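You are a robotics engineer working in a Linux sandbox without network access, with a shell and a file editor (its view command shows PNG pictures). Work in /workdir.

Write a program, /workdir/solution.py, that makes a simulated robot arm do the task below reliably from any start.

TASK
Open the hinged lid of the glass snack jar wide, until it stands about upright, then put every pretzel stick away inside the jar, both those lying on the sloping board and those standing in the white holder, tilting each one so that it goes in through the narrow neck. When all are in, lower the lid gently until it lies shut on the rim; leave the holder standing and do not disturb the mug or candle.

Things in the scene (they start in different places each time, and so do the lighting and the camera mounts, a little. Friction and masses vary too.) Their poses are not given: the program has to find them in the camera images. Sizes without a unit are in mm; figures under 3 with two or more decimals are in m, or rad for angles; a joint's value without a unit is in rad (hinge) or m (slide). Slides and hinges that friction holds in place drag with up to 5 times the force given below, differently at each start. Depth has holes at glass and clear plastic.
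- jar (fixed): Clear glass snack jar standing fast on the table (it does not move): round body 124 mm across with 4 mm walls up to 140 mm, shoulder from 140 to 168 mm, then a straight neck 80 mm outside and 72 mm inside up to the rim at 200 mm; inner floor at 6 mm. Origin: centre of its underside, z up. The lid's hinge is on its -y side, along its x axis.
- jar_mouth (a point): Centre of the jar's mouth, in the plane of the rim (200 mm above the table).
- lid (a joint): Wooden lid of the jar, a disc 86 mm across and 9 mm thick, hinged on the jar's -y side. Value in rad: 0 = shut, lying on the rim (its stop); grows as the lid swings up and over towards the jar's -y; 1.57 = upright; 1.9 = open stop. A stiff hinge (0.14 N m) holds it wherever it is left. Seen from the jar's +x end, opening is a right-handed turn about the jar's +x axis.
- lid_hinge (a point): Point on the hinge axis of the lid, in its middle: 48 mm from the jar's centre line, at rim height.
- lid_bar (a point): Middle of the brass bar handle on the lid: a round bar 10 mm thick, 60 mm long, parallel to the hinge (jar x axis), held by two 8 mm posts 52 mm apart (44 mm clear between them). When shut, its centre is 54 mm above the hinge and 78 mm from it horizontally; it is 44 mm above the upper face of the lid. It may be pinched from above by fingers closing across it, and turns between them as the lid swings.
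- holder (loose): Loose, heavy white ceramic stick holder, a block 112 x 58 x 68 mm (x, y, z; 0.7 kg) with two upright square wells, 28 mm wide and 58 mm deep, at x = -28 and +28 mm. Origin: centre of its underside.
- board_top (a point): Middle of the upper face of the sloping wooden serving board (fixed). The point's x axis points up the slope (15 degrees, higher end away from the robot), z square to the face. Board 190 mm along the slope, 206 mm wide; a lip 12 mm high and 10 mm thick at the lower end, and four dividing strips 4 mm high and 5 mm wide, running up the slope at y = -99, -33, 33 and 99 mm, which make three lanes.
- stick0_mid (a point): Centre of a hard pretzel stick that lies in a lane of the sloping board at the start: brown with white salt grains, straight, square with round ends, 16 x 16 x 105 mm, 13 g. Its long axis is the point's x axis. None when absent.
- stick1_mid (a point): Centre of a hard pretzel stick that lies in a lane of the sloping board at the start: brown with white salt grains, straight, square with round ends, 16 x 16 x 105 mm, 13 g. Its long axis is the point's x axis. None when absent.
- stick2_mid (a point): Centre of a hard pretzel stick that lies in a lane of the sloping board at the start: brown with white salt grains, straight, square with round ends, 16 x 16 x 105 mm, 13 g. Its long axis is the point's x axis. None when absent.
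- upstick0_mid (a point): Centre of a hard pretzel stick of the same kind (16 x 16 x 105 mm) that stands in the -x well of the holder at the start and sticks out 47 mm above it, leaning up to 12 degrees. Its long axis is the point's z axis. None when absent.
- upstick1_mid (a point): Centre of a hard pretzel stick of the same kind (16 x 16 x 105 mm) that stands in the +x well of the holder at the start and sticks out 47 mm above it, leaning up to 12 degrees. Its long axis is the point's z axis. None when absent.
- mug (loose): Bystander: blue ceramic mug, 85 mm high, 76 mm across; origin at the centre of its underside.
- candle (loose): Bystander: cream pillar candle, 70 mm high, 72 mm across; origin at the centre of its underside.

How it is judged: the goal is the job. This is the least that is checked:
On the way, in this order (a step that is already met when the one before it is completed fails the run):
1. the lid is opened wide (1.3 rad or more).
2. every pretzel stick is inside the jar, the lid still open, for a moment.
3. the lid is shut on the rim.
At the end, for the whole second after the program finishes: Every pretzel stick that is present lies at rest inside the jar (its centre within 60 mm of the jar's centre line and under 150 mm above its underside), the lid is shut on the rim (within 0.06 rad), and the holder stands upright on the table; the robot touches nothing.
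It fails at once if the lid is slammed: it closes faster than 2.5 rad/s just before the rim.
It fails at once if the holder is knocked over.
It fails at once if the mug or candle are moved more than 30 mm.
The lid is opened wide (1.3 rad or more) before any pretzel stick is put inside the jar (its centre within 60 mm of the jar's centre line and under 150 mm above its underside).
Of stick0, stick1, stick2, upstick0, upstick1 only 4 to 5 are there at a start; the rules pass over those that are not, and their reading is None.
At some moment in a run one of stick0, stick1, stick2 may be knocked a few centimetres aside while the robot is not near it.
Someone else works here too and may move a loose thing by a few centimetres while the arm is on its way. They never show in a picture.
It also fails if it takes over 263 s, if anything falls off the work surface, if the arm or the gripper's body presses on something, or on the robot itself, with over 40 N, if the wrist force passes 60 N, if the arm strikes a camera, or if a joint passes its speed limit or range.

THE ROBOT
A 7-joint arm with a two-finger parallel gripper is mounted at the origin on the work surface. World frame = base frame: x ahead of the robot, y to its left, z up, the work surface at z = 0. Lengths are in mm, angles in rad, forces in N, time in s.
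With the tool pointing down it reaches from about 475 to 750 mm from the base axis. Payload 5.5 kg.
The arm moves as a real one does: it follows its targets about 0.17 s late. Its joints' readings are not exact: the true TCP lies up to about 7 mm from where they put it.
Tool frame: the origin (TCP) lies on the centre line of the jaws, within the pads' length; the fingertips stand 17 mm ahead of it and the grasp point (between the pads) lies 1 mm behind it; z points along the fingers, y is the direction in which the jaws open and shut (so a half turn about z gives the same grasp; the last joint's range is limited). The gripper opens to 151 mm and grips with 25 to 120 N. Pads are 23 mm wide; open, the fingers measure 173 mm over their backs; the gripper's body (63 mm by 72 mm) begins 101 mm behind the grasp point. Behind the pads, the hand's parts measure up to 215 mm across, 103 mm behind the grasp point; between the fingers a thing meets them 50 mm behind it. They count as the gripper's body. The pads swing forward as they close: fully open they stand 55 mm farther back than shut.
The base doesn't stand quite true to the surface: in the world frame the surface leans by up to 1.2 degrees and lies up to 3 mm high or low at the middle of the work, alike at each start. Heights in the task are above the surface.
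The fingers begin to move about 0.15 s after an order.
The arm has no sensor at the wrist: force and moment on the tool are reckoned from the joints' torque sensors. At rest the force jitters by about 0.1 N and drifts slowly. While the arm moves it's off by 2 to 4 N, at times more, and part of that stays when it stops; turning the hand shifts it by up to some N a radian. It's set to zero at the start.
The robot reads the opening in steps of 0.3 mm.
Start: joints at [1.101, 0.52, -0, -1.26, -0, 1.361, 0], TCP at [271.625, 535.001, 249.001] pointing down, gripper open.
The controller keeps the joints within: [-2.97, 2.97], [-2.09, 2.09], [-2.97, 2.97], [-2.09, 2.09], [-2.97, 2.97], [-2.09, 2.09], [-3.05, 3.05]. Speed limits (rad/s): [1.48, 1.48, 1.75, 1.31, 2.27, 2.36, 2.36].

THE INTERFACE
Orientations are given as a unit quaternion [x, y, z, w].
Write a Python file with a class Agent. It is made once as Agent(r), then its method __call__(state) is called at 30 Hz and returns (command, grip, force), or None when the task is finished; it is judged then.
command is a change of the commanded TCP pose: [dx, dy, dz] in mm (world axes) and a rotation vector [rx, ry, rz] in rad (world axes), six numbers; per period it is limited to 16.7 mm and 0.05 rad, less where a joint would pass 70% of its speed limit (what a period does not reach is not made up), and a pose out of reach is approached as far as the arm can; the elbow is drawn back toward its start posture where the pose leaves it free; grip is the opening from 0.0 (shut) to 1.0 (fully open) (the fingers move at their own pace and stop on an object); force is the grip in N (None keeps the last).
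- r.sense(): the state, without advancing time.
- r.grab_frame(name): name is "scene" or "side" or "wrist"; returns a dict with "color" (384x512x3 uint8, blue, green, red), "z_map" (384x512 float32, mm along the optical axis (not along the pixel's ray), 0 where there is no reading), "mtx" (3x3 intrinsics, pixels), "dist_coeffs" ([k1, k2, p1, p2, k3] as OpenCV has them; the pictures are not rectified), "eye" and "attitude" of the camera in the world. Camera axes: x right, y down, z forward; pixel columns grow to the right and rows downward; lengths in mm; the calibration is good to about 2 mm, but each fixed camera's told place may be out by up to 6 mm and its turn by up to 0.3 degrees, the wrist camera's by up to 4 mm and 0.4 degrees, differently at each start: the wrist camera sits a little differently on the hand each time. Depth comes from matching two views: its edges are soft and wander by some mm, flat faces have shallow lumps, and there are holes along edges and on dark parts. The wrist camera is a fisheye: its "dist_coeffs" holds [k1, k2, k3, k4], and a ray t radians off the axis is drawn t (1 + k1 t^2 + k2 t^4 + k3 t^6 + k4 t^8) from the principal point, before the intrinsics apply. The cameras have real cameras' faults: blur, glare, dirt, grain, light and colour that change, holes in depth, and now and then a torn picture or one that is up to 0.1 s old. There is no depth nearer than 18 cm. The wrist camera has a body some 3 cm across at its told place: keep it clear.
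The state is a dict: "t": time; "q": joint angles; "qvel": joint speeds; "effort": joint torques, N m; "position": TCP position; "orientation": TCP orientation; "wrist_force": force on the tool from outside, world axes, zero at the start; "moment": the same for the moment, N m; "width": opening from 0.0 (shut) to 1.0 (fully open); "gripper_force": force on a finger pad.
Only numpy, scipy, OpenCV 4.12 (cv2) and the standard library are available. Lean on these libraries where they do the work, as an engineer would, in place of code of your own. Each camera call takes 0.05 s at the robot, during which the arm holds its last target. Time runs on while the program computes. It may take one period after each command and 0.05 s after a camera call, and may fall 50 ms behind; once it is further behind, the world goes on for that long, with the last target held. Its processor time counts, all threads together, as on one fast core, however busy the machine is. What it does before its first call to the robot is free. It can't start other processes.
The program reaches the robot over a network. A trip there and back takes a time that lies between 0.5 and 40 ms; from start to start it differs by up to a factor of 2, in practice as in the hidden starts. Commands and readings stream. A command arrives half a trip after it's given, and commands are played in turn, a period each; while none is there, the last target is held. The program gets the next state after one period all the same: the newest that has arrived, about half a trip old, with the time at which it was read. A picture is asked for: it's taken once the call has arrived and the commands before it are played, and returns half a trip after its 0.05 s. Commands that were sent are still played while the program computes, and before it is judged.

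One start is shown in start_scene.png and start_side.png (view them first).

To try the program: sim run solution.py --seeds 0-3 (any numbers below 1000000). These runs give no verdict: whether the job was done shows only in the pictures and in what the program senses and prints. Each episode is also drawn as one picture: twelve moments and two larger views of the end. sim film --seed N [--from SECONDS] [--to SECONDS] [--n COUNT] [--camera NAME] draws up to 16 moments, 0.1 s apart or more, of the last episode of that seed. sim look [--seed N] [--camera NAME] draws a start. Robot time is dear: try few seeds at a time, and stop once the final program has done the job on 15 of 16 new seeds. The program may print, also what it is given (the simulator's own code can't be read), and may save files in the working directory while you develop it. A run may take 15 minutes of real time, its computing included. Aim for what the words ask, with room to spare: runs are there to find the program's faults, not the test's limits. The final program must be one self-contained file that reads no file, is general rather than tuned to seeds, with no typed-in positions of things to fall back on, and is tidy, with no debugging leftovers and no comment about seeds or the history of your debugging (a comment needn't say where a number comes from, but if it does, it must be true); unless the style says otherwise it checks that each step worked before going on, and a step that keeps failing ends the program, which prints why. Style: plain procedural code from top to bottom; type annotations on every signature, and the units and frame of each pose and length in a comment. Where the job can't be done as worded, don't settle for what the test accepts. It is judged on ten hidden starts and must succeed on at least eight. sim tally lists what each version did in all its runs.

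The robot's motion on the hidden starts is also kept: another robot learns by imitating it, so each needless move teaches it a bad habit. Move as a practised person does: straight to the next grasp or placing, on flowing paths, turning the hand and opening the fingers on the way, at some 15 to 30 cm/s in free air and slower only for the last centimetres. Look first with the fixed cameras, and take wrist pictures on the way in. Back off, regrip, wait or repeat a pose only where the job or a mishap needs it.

View /workdir/start_scene.png

View /workdir/start_side.png

```bash
cd /workdir; ls -la; sim --help; sim run --help; sim film --help; sim look --help; nproc; python3 -V; python3 -c "import matplotlib"
```

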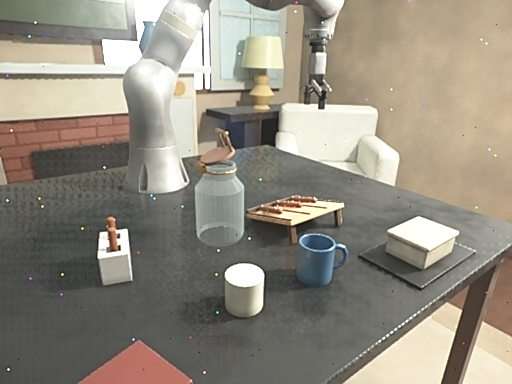

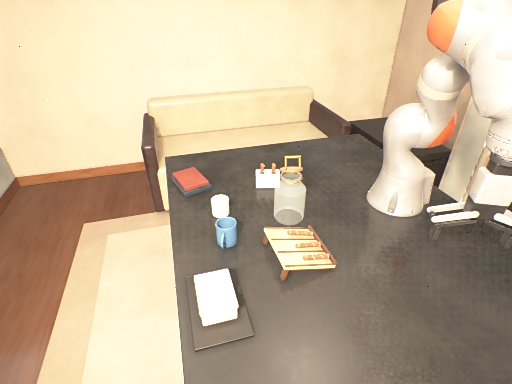

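```text
total 468
drwxr-xr-x  3 agent agent   4096 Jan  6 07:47 .
drwxr-xr-x 23 root  root    4096 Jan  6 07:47 ..
drwxr-xr-x  2 agent agent   4096 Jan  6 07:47 pics
-rw-r--r--  1 agent agent 255233 Jan  1  1970 start_scene.png
-rw-r--r--  1 agent agent 208524 Jan  1  1970 start_side.png
usage: sim [-h] {run,look,film,tally} ...

positional arguments:
  {run,look,film,tally}

options:
  -h, --help            show this help message and exit
usage: sim run [-h] [--seeds SEEDS] [--film] program

positional arguments:
  program

options:
  -h, --help     show this help message and exit
  --seeds SEEDS
  --film
usage: sim film [-h] [--seed SEED] [--from START] [--to STOP] [--n N]
                [--camera CAMERA]

options:
  -h, --help       show this help message and exit
  --seed SEED
  --from START
  --to STOP
  --n N
  --camera CAMERA
usage: sim look [-h] [--seed SEED] [--camera CAMERA]

options:
  -h, --help       show this help message and exit
  --seed SEED
  --camera CAMERA
4
Python 3.13.15
Traceback (most recent call last):
  File "<string>", line 1, in <module>
    import matplotlib
ModuleNotFoundError: No module named 'matplotlib'
```

```bash
cd /workdir; mkdir -p data; cat > grab.py <<'E'
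import numpy as np, pickle, time, os
class Agent:
    def __init__(s,r):
        s.r=r
        st=r.sense()
        print(st)
        out={'state':st}
        for n in ['scene','side','wrist']:
            out[n]=[r.grab_frame(n) for i in range(3)]
            f=out[n][0]
            print(n,{k:(v if np.size(v)<20 else np.shape(v)) for k,v in f.items()})
        k=len(os.listdir('data'))
        pickle.dump(out,open(f'data/s_{int(time.time()*1000)}.pkl','wb'))
    def __call__(s,st):
        return None
E
time sim run grab.py --seeds 0-1; ls data pics
```

```text
seed 0: ran (1.87 s)
  peaks (forces smoothed over 0.04 s; joint_speed as a share of its limit): {'wrist_N': 0.03, 'joint_speed': 0.0}
  printed:
    {'t': 0.0, 'q': array([ 1.10099272e+00,  5.20196191e-01,  1.39768085e-05, -1.26019695e+00,
           -9.88801335e-08,  1.36117908e+00,  1.37772125e-05]), 'qvel': array([-0.00089769, -0.00049683, -0.00037933, -0.00020281,  0.00025991,
            0.00113289,  0.00027789]), 'effort': array([-8.54126410e-01, -5.77693334e+01, -7.91322737e-01,  2.73532102e+01,
           -7.45999756e-01, -2.10138257e-02,  6.35838061e-03]), 'position': array([271.62641291, 535.01144717, 249.00488411]), 'orientation': array([ 8.52265401e-01,  5.23109631e-01,  6.91592177e-06, -8.26404194e-06]), 'wrist_force': array([0., 0., 0.]), 'moment': array([-0.00190531, -0.00123242, -0.00286588]), 'gripper_force': 0.0, 'width': 0.9993103448275863}
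    scene {'color': (384, 512, 3), 'z_map': (384, 512), 'mtx': array([[341.26933333,   0.        , 255.5       ],
           [  0.        , 341.26933333, 191.5       ],
           [  0.        ,   0.        ,   1.        ]]), 'dist_coeffs': array([-0.05,  0.06,  0.  ,  0.  ,  0.  ]), 'eye': array([1196.61505414, -445.41650886,  465.73083492]), 'attitude': array([ 0.75062016,  0.36813832, -0.24233589, -0.49225691])}
    side {'color': (384, 512, 3), 'z_map': (384, 512), 'mtx': array([[313.928,   0.   , 257.972],
           [  0.   , 313.528, 191.516],
           [  0.   ,   0.   ,   1.   ]]), 'dist_coeffs': array([-5.412e-02,  6.110e-02, -9.800e-04, -9.000e-05, -2.060e-02]), 'eye': array([905.14756194, 918.19627486, 756.68497995]), 'attitude': array([ 0.10089124,  0.86647203, -0.48311814, -0.07512686])}
    wrist {'color': (384, 512, 3), 'z_map': (384, 512), 'mtx': array([[189.64,   0.  , 255.5 ],
           [  0.  , 190.08, 191.5 ],
           [  0.  ,   0.  ,   1.  ]]), 'dist_coeffs': array([0.3497, 0.0012, 0.    , 0.    ]), 'eye': array([310.64684229, 622.24246963, 453.61664356]), 'attitude': array([ 0.95683157, -0.22902194, -0.0416588 ,  0.17403116])}
seed 1: ran (1.86 s)
  peaks (forces smoothed over 0.04 s; joint_speed as a share of its limit): {'wrist_N': 0.03, 'joint_speed': 0.0}
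  printed:
    {'t': 0.0, 'q': array([ 1.10100155e+00,  5.20204279e-01,  1.66889755e-06, -1.26020573e+00,
            2.39420847e-06,  1.36120242e+00, -3.66698604e-06]), 'qvel': array([-0.00078966, -0.00022245,  0.00103024,  0.00043634,  0.00035266,
            0.00057209,  0.00048956]), 'effort': array([-8.53194908e-01, -5.77624022e+01, -7.87990626e-01,  2.73614611e+01,
           -7.39825473e-01, -1.83517345e-02,  6.24985565e-03]), 'position': array([271.62071564, 534.99838054, 248.99659413]), 'orientation': array([ 8.52261459e-01,  5.23116053e-01, -9.25936815e-06,  3.82279124e-06]), 'wrist_force': array([0., 0., 0.]), 'moment': array([ 0.00282808, -0.00647052,  0.00191437]), 'gripper_force': 0.0, 'width': 0.9993103448275863}
    scene {'color': (384, 512, 3), 'z_map': (384, 512), 'mtx': array([[341.26933333,   0.        , 255.5       ],
           [  0.        , 341.26933333, 191.5       ],
           [  0.        ,   0.        ,   1.        ]]), 'dist_coeffs': array([-0.05,  0.06,  0.  ,  0.  ,  0.  ]), 'eye': array([1198.87166146, -466.64782967,  427.21981126]), 'attitude': array([ 0.7425823 ,  0.35319626, -0.24230388, -0.51489101])}
    side {'color': (384, 512, 3), 'z_map': (384, 512), 'mtx': array([[313.928,   0.   , 257.972],
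           [  0.   , 313.528, 191.516],
           [  0.   ,   0.   ,   1.   ]]), 'dist_coeffs': array([-5.412e-02,  6.110e-02, -9.800e-04, -9.000e-05, -2.060e-02]), 'eye': array([904.91610184, 932.45658251, 771.17580843]), 'attitude': array([ 0.12178797,  0.86587437, -0.48083404, -0.06502223])}
    wrist {'color': (384, 512, 3), 'z_map': (384, 512), 'mtx': array([[189.64,   0.  , 255.5 ],
           [  0.  , 190.08, 191.5 ],
           [  0.  ,   0.  ,   1.  ]]), 'dist_coeffs': array([0.3497, 0.0012, 0.    , 0.    ]), 'eye': array([310.64108705, 622.24590566, 453.61458515]), 'attitude': array([ 0.95683156, -0.22902194, -0.04165881,  0.17403123])}
2 run
data:
s_1799221750520.pkl
s_1799221751275.pkl

pics:

real	0m9.383s
user	0m0.036s
sys	0m0.004s
```

```bash
cd /workdir; rm data/*; sed -i '/print/d' grab.py; sim run grab.py --seeds 0-11 | tail -3; i=0; for f in $(ls data/s_*); do mv $f data/start$i.pkl; i=$((i+1)); done
cat > v.py <<'E'
import pickle,cv2,numpy as np
for n in ['scene','side']:
    ims=[pickle.load(open(f'data/start{i}.pkl','rb'))[n][0]['color'] for i in range(12)]
    cv2.imwrite(f'pics/all_{n}.png',np.vstack([np.hstack(ims[i:i+4]) for i in (0,4,8)]))
d=pickle.load(open(f'data/start0.pkl','rb'))
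r=[]
for n in ['scene','side','wrist']:
    f=d[n][0]; z=f['z_map']
    c=cv2.applyColorMap(np.clip((z-300)/1200*255,0,255).astype(np.uint8),cv2.COLORMAP_TURBO); c[z==0]=0
    r.append(np.vstack([f['color'],c]))
cv2.imwrite('pics/d.png',np.hstack(r))
E
python3 v.py
```

View /workdir/pics/all_scene.png

View /workdir/pics/all_side.png

View /workdir/pics/d.png

```text
seed 11: ran (1.9 s)
  peaks (forces smoothed over 0.04 s; joint_speed as a share of its limit): {'wrist_N': 0.03, 'joint_speed': 0.0}
12 run
```

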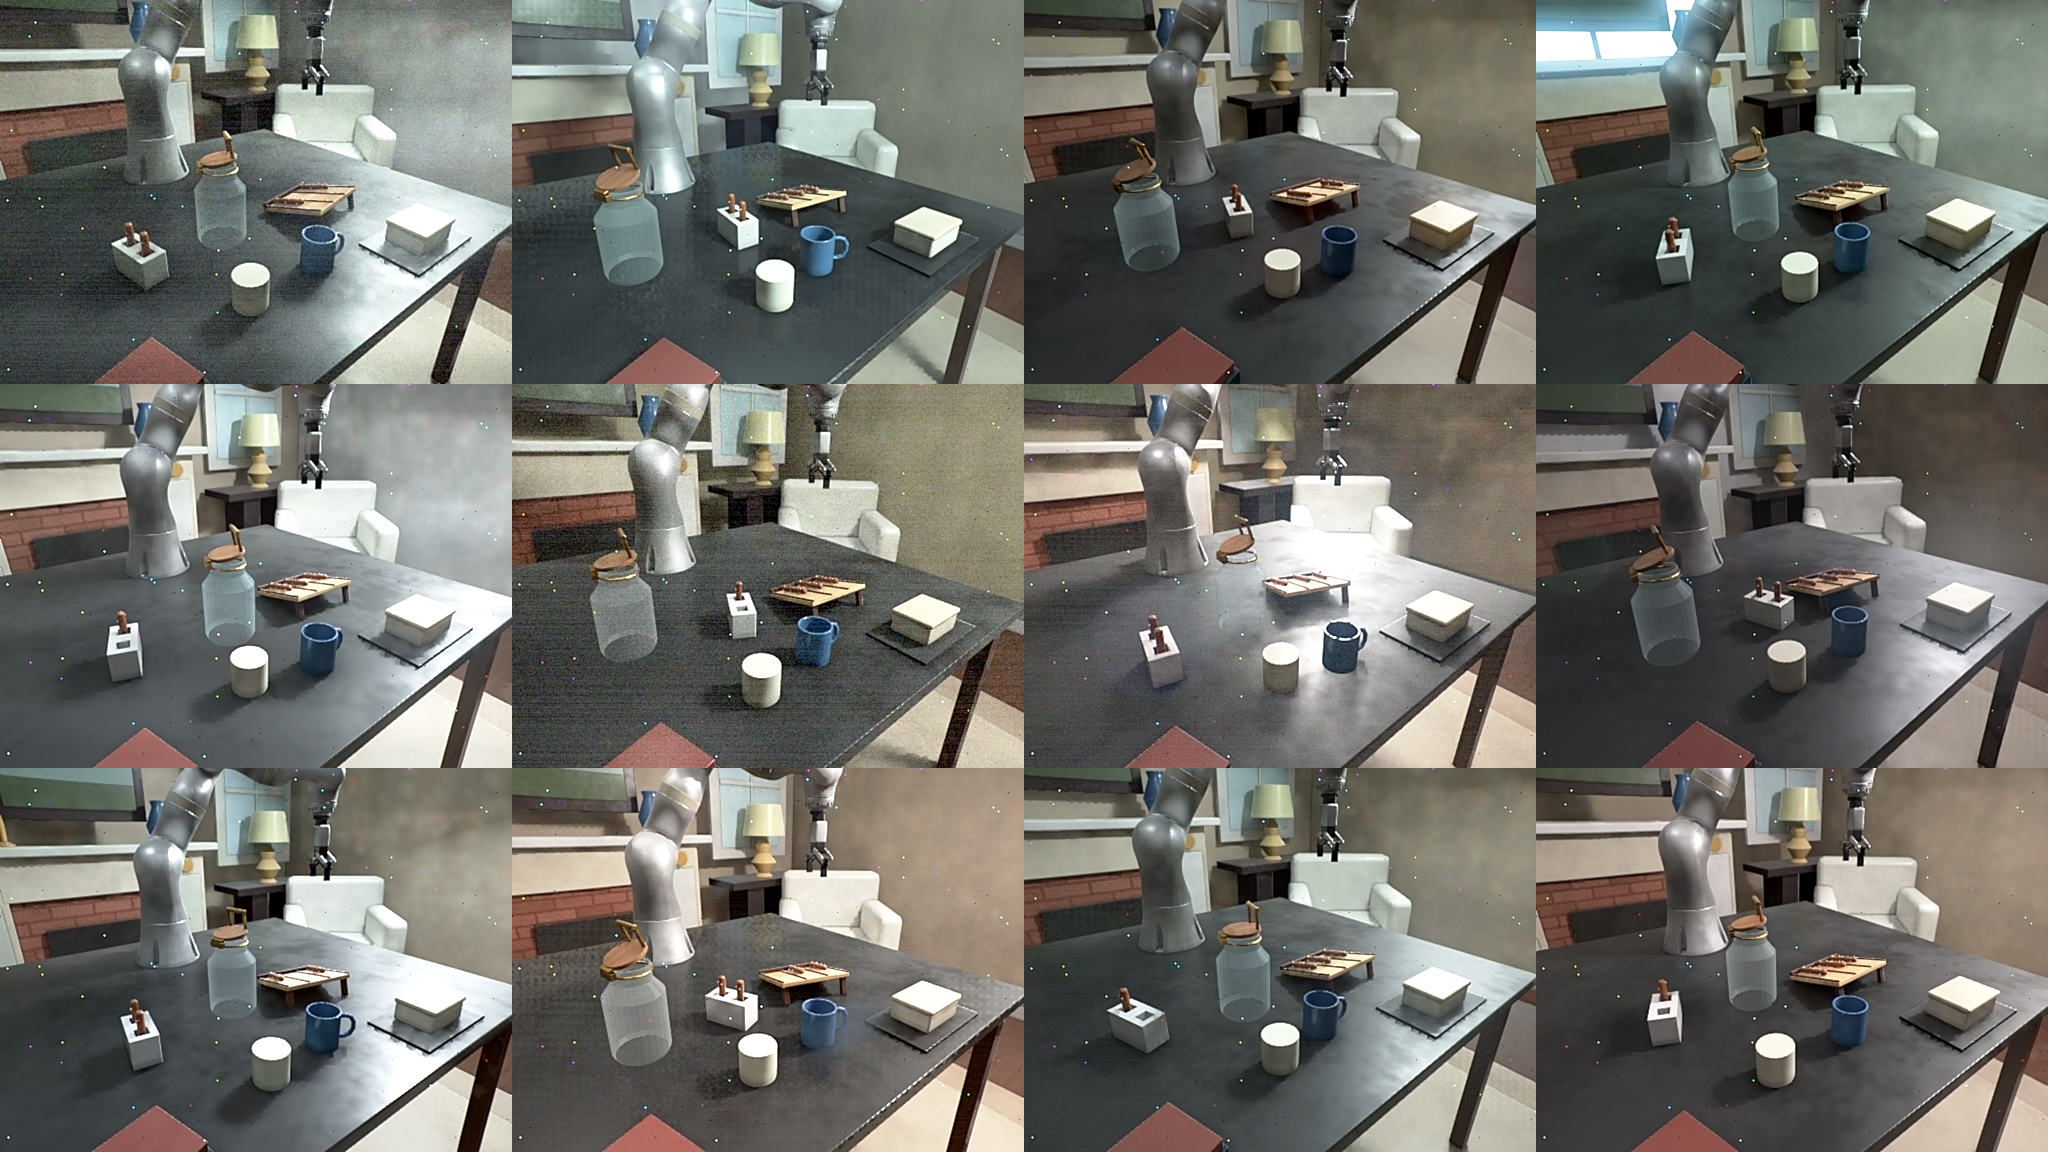

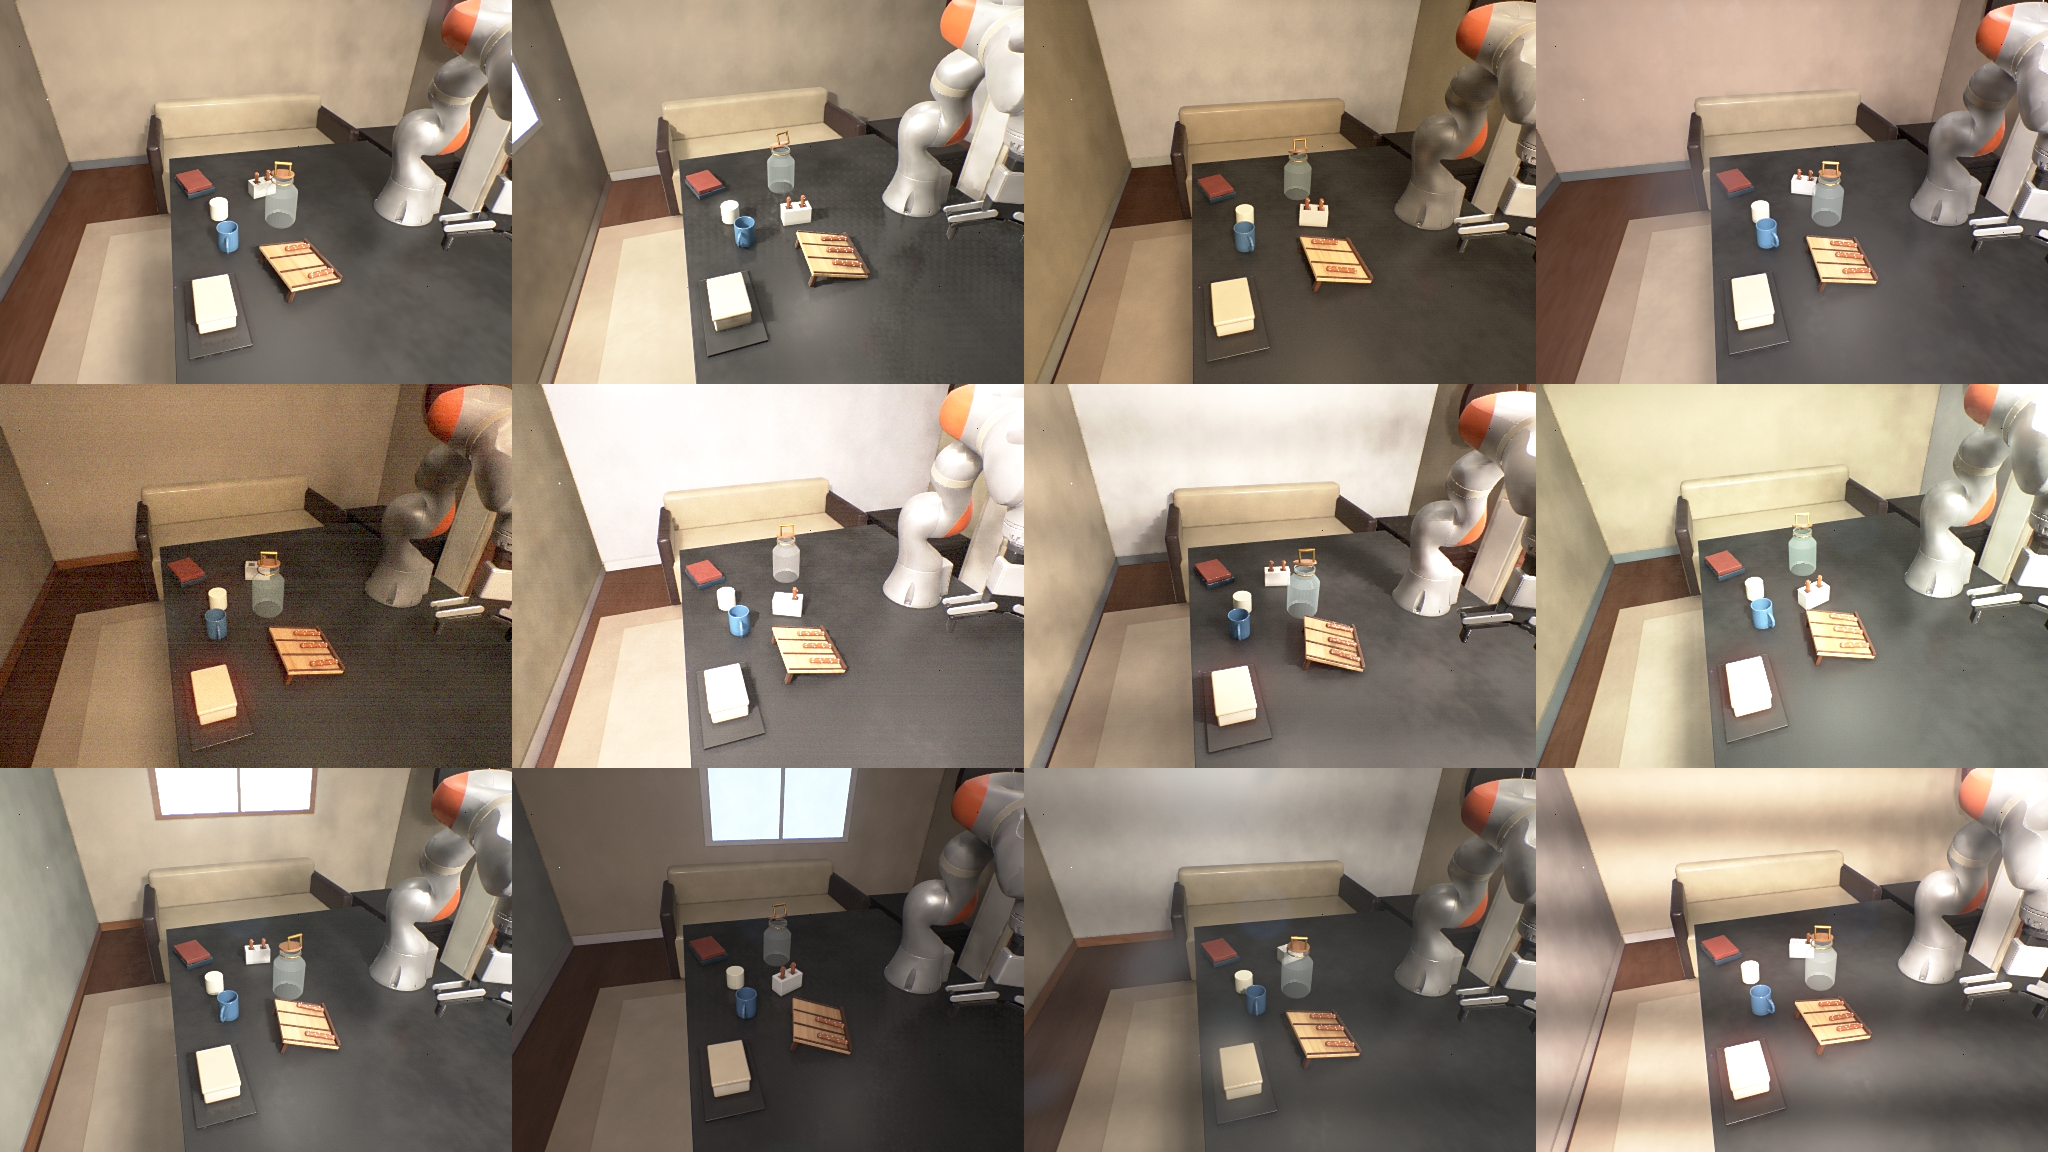

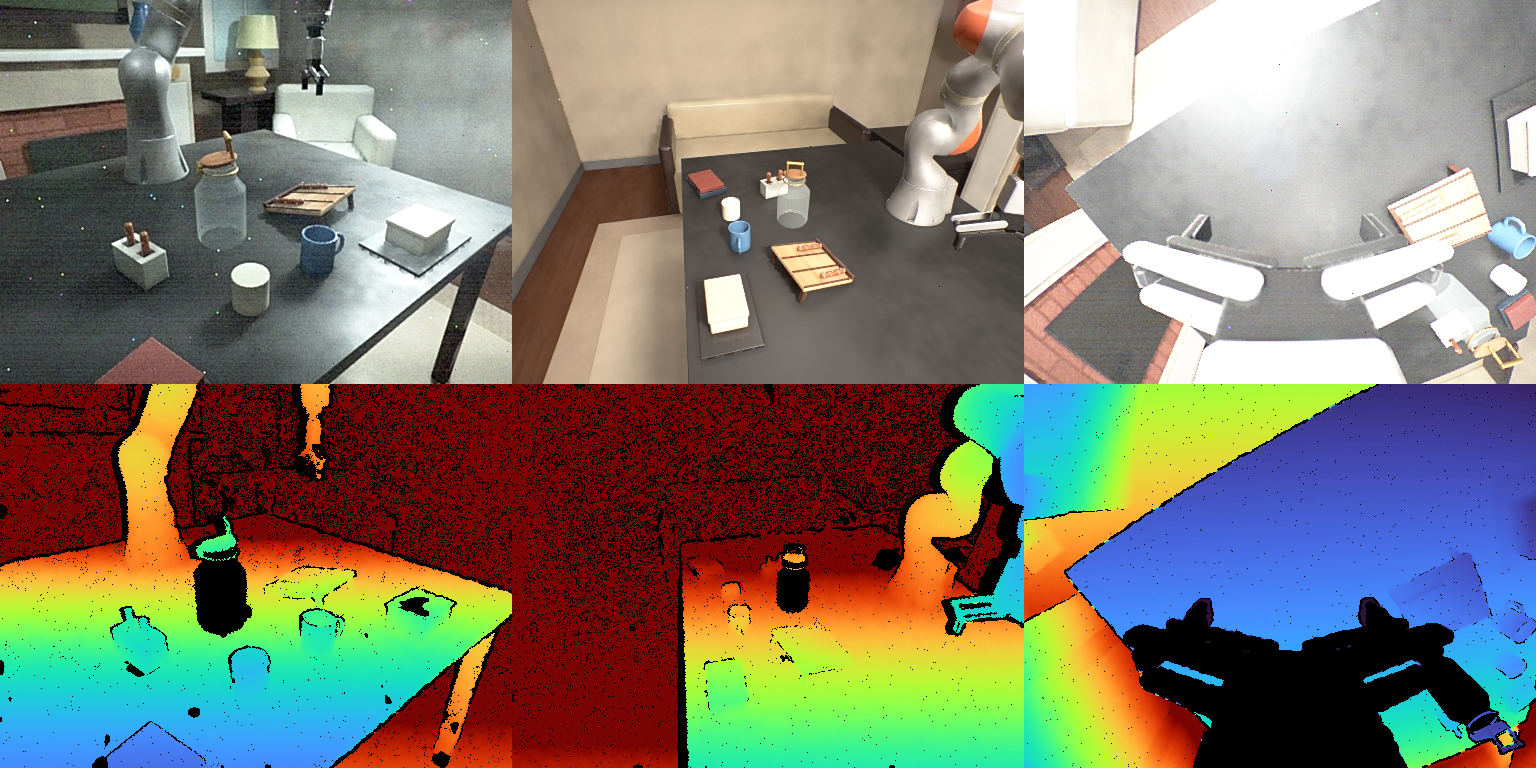

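```bash
cd /workdir; cat > lib.py <<'E'
import pickle,cv2,numpy as np
from scipy.spatial.transform import Rotation as R
def rays(f,name):
    K=f['mtx'];d=np.array(f['dist_coeffs'],float)
    u,v=np.meshgrid(np.arange(512.),np.arange(384.))
    if name=='wrist':
        x=(u-K[0,2])/K[0,0];y=(v-K[1,2])/K[1,1];r=np.hypot(x,y)
        t=np.linspace(0,1.5,3000);td=t*(1+d[0]*t**2+d[1]*t**4+d[2]*t**6+d[3]*t**8)
        s=np.tan(np.interp(r,td,t))/r
        return np.dstack([x*s,y*s,np.ones_like(x)])
    p=cv2.undistortPoints(np.dstack([u,v]).reshape(-1,1,2),K,d).reshape(384,512,2)
    return np.dstack([p,np.ones((384,512))])
def cloud(f,name):
    P=rays(f,name)*f['z_map'][...,None]
    return P@R.from_quat(f['attitude']).as_matrix().T+f['eye'],f['z_map']>0
def top(P,ok,col=None,x0=350,x1=950,y0=-420,y1=450,s=1.,zmax=300,rad=1):
    p=P[ok];o=np.argsort(p[:,2]);p=p[o]
    c=cv2.applyColorMap(np.clip((p[:,2]+10)/zmax*255,0,255).astype(np.uint8)[:,None],cv2.COLORMAP_TURBO)[:,0] if col is None else col[ok][o]
    H=int((x1-x0)*s);W=int((y1-y0)*s)
    im=np.zeros((H,W,3),np.uint8)
    i=((x1-p[:,0])*s).astype(int);j=((y1-p[:,1])*s).astype(int)
    m=(i>=0)&(i<H-rad)&(j>=0)&(j<W-rad)&(p[:,2]<zmax+20)
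    for a in range(rad+1):
        for b in range(rad+1): im[i[m]+a,j[m]+b]=c[m]
    return im
E
cat > v.py <<'E'
from lib import *
rows=[]
for i in range(12):
    d=pickle.load(open(f'data/start{i}.pkl','rb'))
    r=[]
    for n in ['scene','side']:
        P,ok=cloud(d[n][0],n)
        m=ok&(abs(P[...,2])<15)&(P[...,0]>350)&(P[...,0]<900)&(abs(P[...,1])<450)
        p=P[m];A=np.c_[(p[:,:2]-[600,0]),np.ones(len(p))]
        w=np.ones(len(p),bool)
        for k in range(4):
            c=np.linalg.lstsq(A[w],p[w,2],rcond=None)[0];e=A@c-p[:,2];w=abs(e)<2.5*e[w].std()
        print(i,n,np.round(c,4),e[w].std().round(2))
        r.append(top(P,ok))
    rows.append(np.hstack(r))
cv2.imwrite('pics/d.png',np.vstack(rows[:3]))
d=[pickle.load(open(f'data/start{i}.pkl','rb')) for i in (0,1,2,9)]
im=np.hstack([cv2.resize(x['scene'][0]['color'][120:290,70:260],None,fx=2.7,fy=2.7,interpolation=cv2.INTER_CUBIC) for x in d])
cv2.imwrite('pics/e.png',im)
E
python3 v.py
```

View /workdir/pics/d.png

View /workdir/pics/e.png

```text
0 scene [-0.0187  0.0093  6.2262] 1.53
0 side [-0.0137  0.0102 -2.1326] 2.92
1 scene [-0.0125  0.0076 -3.2234] 1.5
1 side [-0.0123  0.0045 -2.1941] 3.21
2 scene [-1.2800e-02  3.5000e-03 -3.5038e+00] 1.58
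2 side [-9.1000e-03  2.3000e-03  3.5059e+00] 3.11
3 scene [-0.0137  0.0101 -0.2387] 1.53
3 side [-0.0069  0.0093 -6.2533] 3.2
4 scene [-0.0165  0.0063  3.5945] 1.68
4 side [-9.1000e-03  6.6000e-03 -9.1821e+00] 2.96
5 scene [-0.0163  0.0026 -0.6148] 1.52
5 side [-0.0087  0.008  -5.759 ] 3.24
6 scene [-0.0125  0.0057 -0.1545] 1.54
6 side [-0.0047  0.0064 -1.45  ] 2.84
7 scene [-0.0173  0.0057  2.5504] 1.46
7 side [-0.0087  0.0065 -0.0022] 3.21
8 scene [-1.180e-02  1.100e-03 -4.335e+00] 1.51
8 side [-0.0117  0.0045  3.7287] 3.21
9 scene [-0.0126  0.0084  2.2799] 1.52
9 side [-5.70000e-03  4.40000e-03 -1.10883e+01] 2.73
10 scene [-0.0116  0.0069 -0.5913] 1.46
10 side [-0.0138  0.0096 -4.9433] 3.12
11 scene [-0.0157  0.0033 -0.1922] 1.49
11 side [-0.0127  0.0064  4.263 ] 3.02
```

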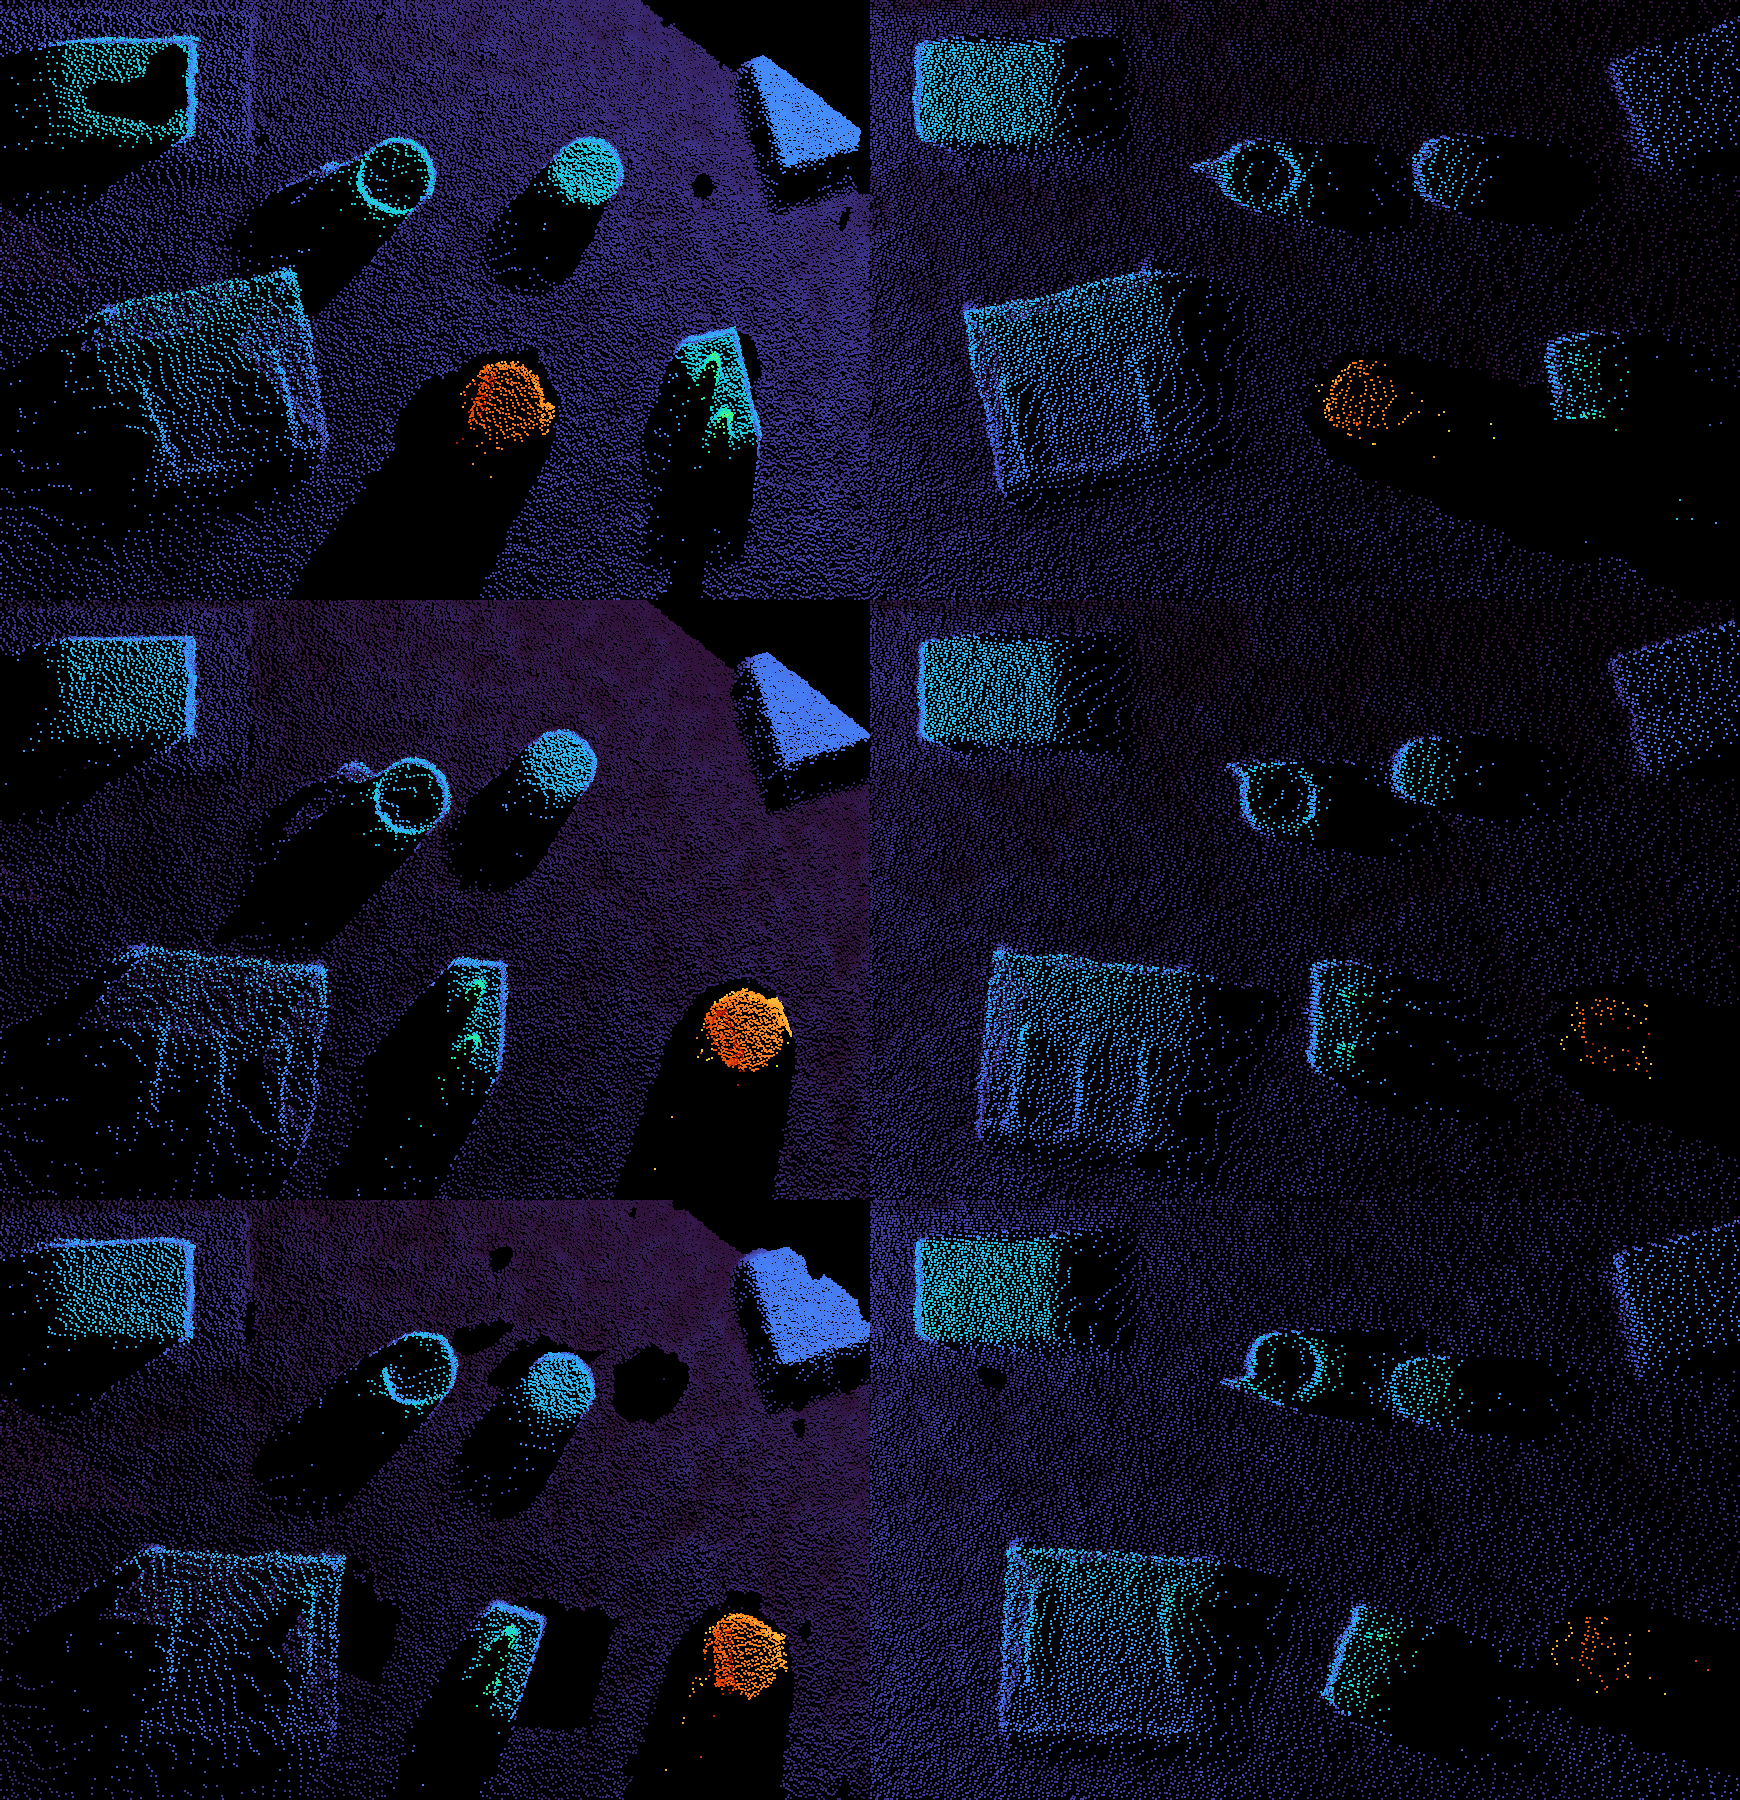

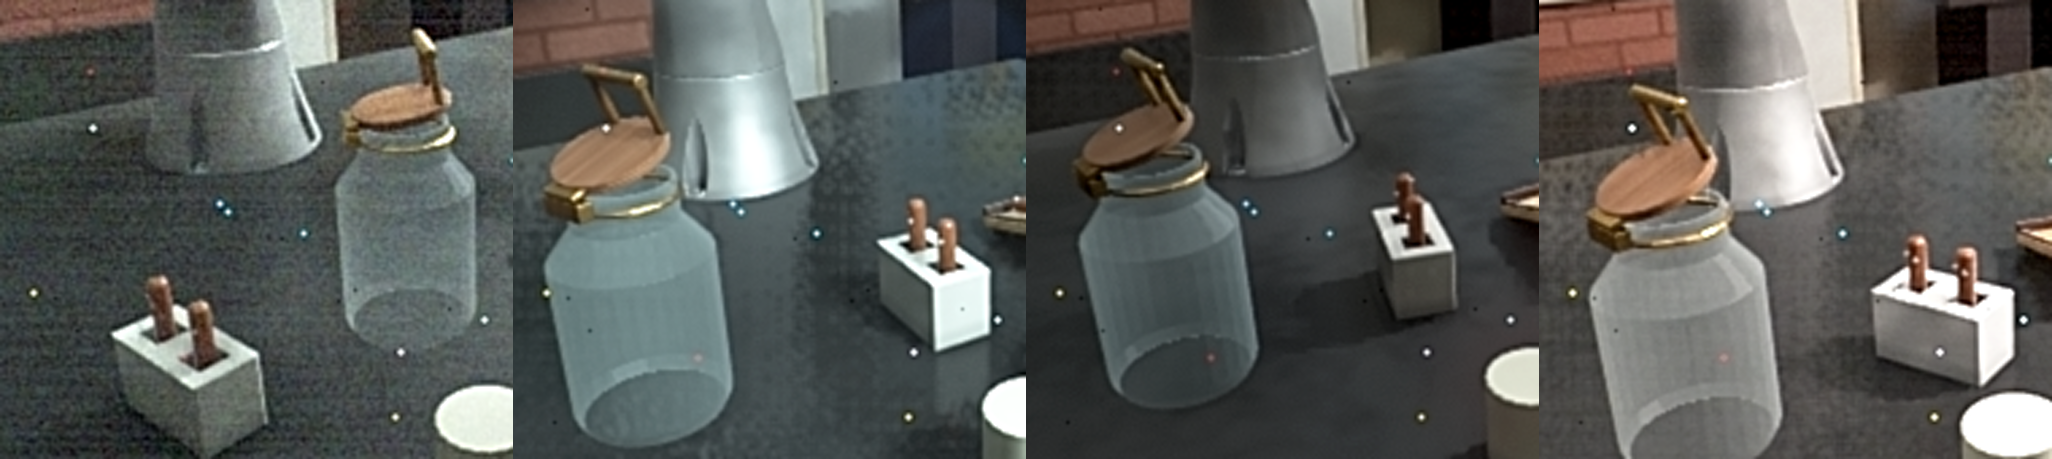

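```bash
cd /workdir; cat > survey.py <<'E'
import numpy as np, pickle, time, cv2
from scipy.spatial.transform import Rotation as R
import sys; sys.path.insert(0,'/workdir')
def rays(f):
    K=f['mtx'];d=np.array(f['dist_coeffs'],float)
    u,v=np.meshgrid(np.arange(512.),np.arange(384.))
    p=cv2.undistortPoints(np.dstack([u,v]).reshape(-1,1,2),K,d).reshape(384,512,2)
    return np.dstack([p,np.ones((384,512))])
def down(yaw,tilt=0): return R.from_euler('z',yaw)*R.from_euler('y',-tilt)*R.from_euler('x',np.pi)
class Agent:
    def __init__(s,r):
        s.r=r; s.st=r.sense(); s.p=s.st['position'].copy(); s.R=R.from_quat(s.st['orientation']); s.v=np.zeros(6); s.g=1.
        s.log=[];s.frames=[]; s.gen=s.run()
    def shot(s,n,tag):
        f=s.r.grab_frame(n); s.frames.append((tag,n,f,s.st,s.r.sense())); return f
    def move(s,p,Rg,speed=250,blend=0.3,every=0,tag=''):
        k=0
        while True:
            e=np.r_[p-s.p,230*(Rg*s.R.inv()).as_rotvec()];D=np.linalg.norm(e)
            if D<blend: return
            w=e/D*min(speed,np.sqrt(2*500*D),D*8)
            dv=w-s.v; s.v+=dv*min(1,800/30/(np.linalg.norm(dv)+1e-9))
            c=s.v/30; c[3:]/=230
            s.p=s.p+c[:3]; s.R=R.from_rotvec(c[3:])*s.R
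            yield c
            k+=1
            if every and k%every==0: s.shot('wrist',tag)
    def wait(s,n):
        s.v*=0
        for i in range(n): yield np.zeros(6)
    def run(s):
        f=s.shot('scene','start'); s.shot('side','start')
        P=(rays(f)*f['z_map'][...,None])@R.from_quat(f['attitude']).as_matrix().T+f['eye']
        p=P[(f['z_map']>0)&(P[...,0]>430)&(P[...,0]<700)&(abs(P[...,1])<400)]
        jar=np.median(p[(p[:,2]>195)&(p[:,2]<300)],0)
        hp=p[(p[:,2]>85)&(p[:,2]<125)&(p[:,1]<80)]; hol=np.median(hp,0)
        print(jar,hol)
        s.g=.28
        yield from s.move(np.array([560,250,200.]),down(0),every=10,tag='toboard')
        yield from s.wait(15); s.shot('wrist','board200'); s.shot('wrist','board200')
        yield from s.move(np.array([560,250,120.]),down(0))
        yield from s.wait(15); s.shot('wrist','board120'); s.shot('scene','board120'); s.shot('side','board120')
        yield from s.move(np.array([560,250,380.]),down(0),blend=60)
        yield from s.move(np.array([jar[0],jar[1],380.]),down(0),every=10,tag='tojar')
        yield from s.wait(15); s.shot('wrist','jar380')
        yield from s.move(np.array([jar[0],jar[1],330.]),down(0))
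        yield from s.wait(15); s.shot('wrist','jar330'); s.shot('scene','jar330')
        yield from s.move(np.array([jar[0],jar[1],380.]),down(0),blend=20)
        yield from s.move(np.array([hol[0],hol[1],380.]),down(0),blend=40)
        yield from s.move(np.array([hol[0],hol[1],230.]),down(0))
        yield from s.wait(15); s.shot('wrist','hol230')
        yield from s.move(np.array([hol[0],hol[1],160.]),down(0))
        yield from s.wait(15); s.shot('wrist','hol160')
        s.g=0
        yield from s.wait(30); s.shot('wrist','shut'); s.shot('scene','shut')
        pickle.dump((s.log,s.frames),open(f'data/sv_{int(time.time()*1000)}.pkl','wb'))
    def __call__(s,st):
        s.st=st
        c=next(s.gen,None)
        if c is None: return None
        s.log.append((st,s.p.copy(),s.R.as_quat(),s.g))
        return c,s.g,25
E
time sim run survey.py --seeds 0-1; i=0; for f in $(ls data/sv_*); do mv $f data/survey$i.pkl; i=$((i+1)); done; ls pics
cat > v.py <<'E'
from lib import *
for s in (0,1):
  log,fr=pickle.load(open(f'data/survey{s}.pkl','rb'))
  r=[]
  for tag,n,f,a,b in fr:
    if n=='wrist' and tag in('board120','jar330','hol160','jar380'):
        P,ok=cloud(f,n)
        c=cv2.applyColorMap(np.clip((P[...,2]+10)/(300 if 'jar' in tag else 130)*255,0,255).astype(np.uint8),cv2.COLORMAP_TURBO); c[~ok]=0
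        r.append(np.vstack([f['color'],c]))
  cv2.imwrite(f'pics/w{s}.png',np.hstack(r))
cv2.imwrite('pics/d.png',np.vstack([cv2.imread(f'pics/w{s}.png') for s in (0,1)]))
E
python3 v.py
```

View /workdir/pics/d.png

```text
seed 0: ran (17.12 s)
  peaks (forces smoothed over 0.04 s; joint_speed as a share of its limit): {'wrist_N': 2.58, 'joint_speed': 0.43}
  printed:
    [554.35046747 -57.9437466  222.05294681] [ 565.64564843 -267.93373141  101.16871157]
seed 1: ran (18.45 s)
  peaks (forces smoothed over 0.04 s; joint_speed as a share of its limit): {'wrist_N': 2.58, 'joint_speed': 0.42}
  printed:
    [ 527.81043529 -291.51987338  219.26023009] [515.06395716 -26.79649327  94.79777692]
seed 0 drawn, picture: /workdir/pics/film_16_0.png
seed 1 drawn, picture: /workdir/pics/film_16_1.png
2 run
all_scene.png
all_side.png
d.png
e.png
film_16_0.png
film_16_1.png

real	0m32.074s
user	0m0.024s
sys	0m0.016s
```

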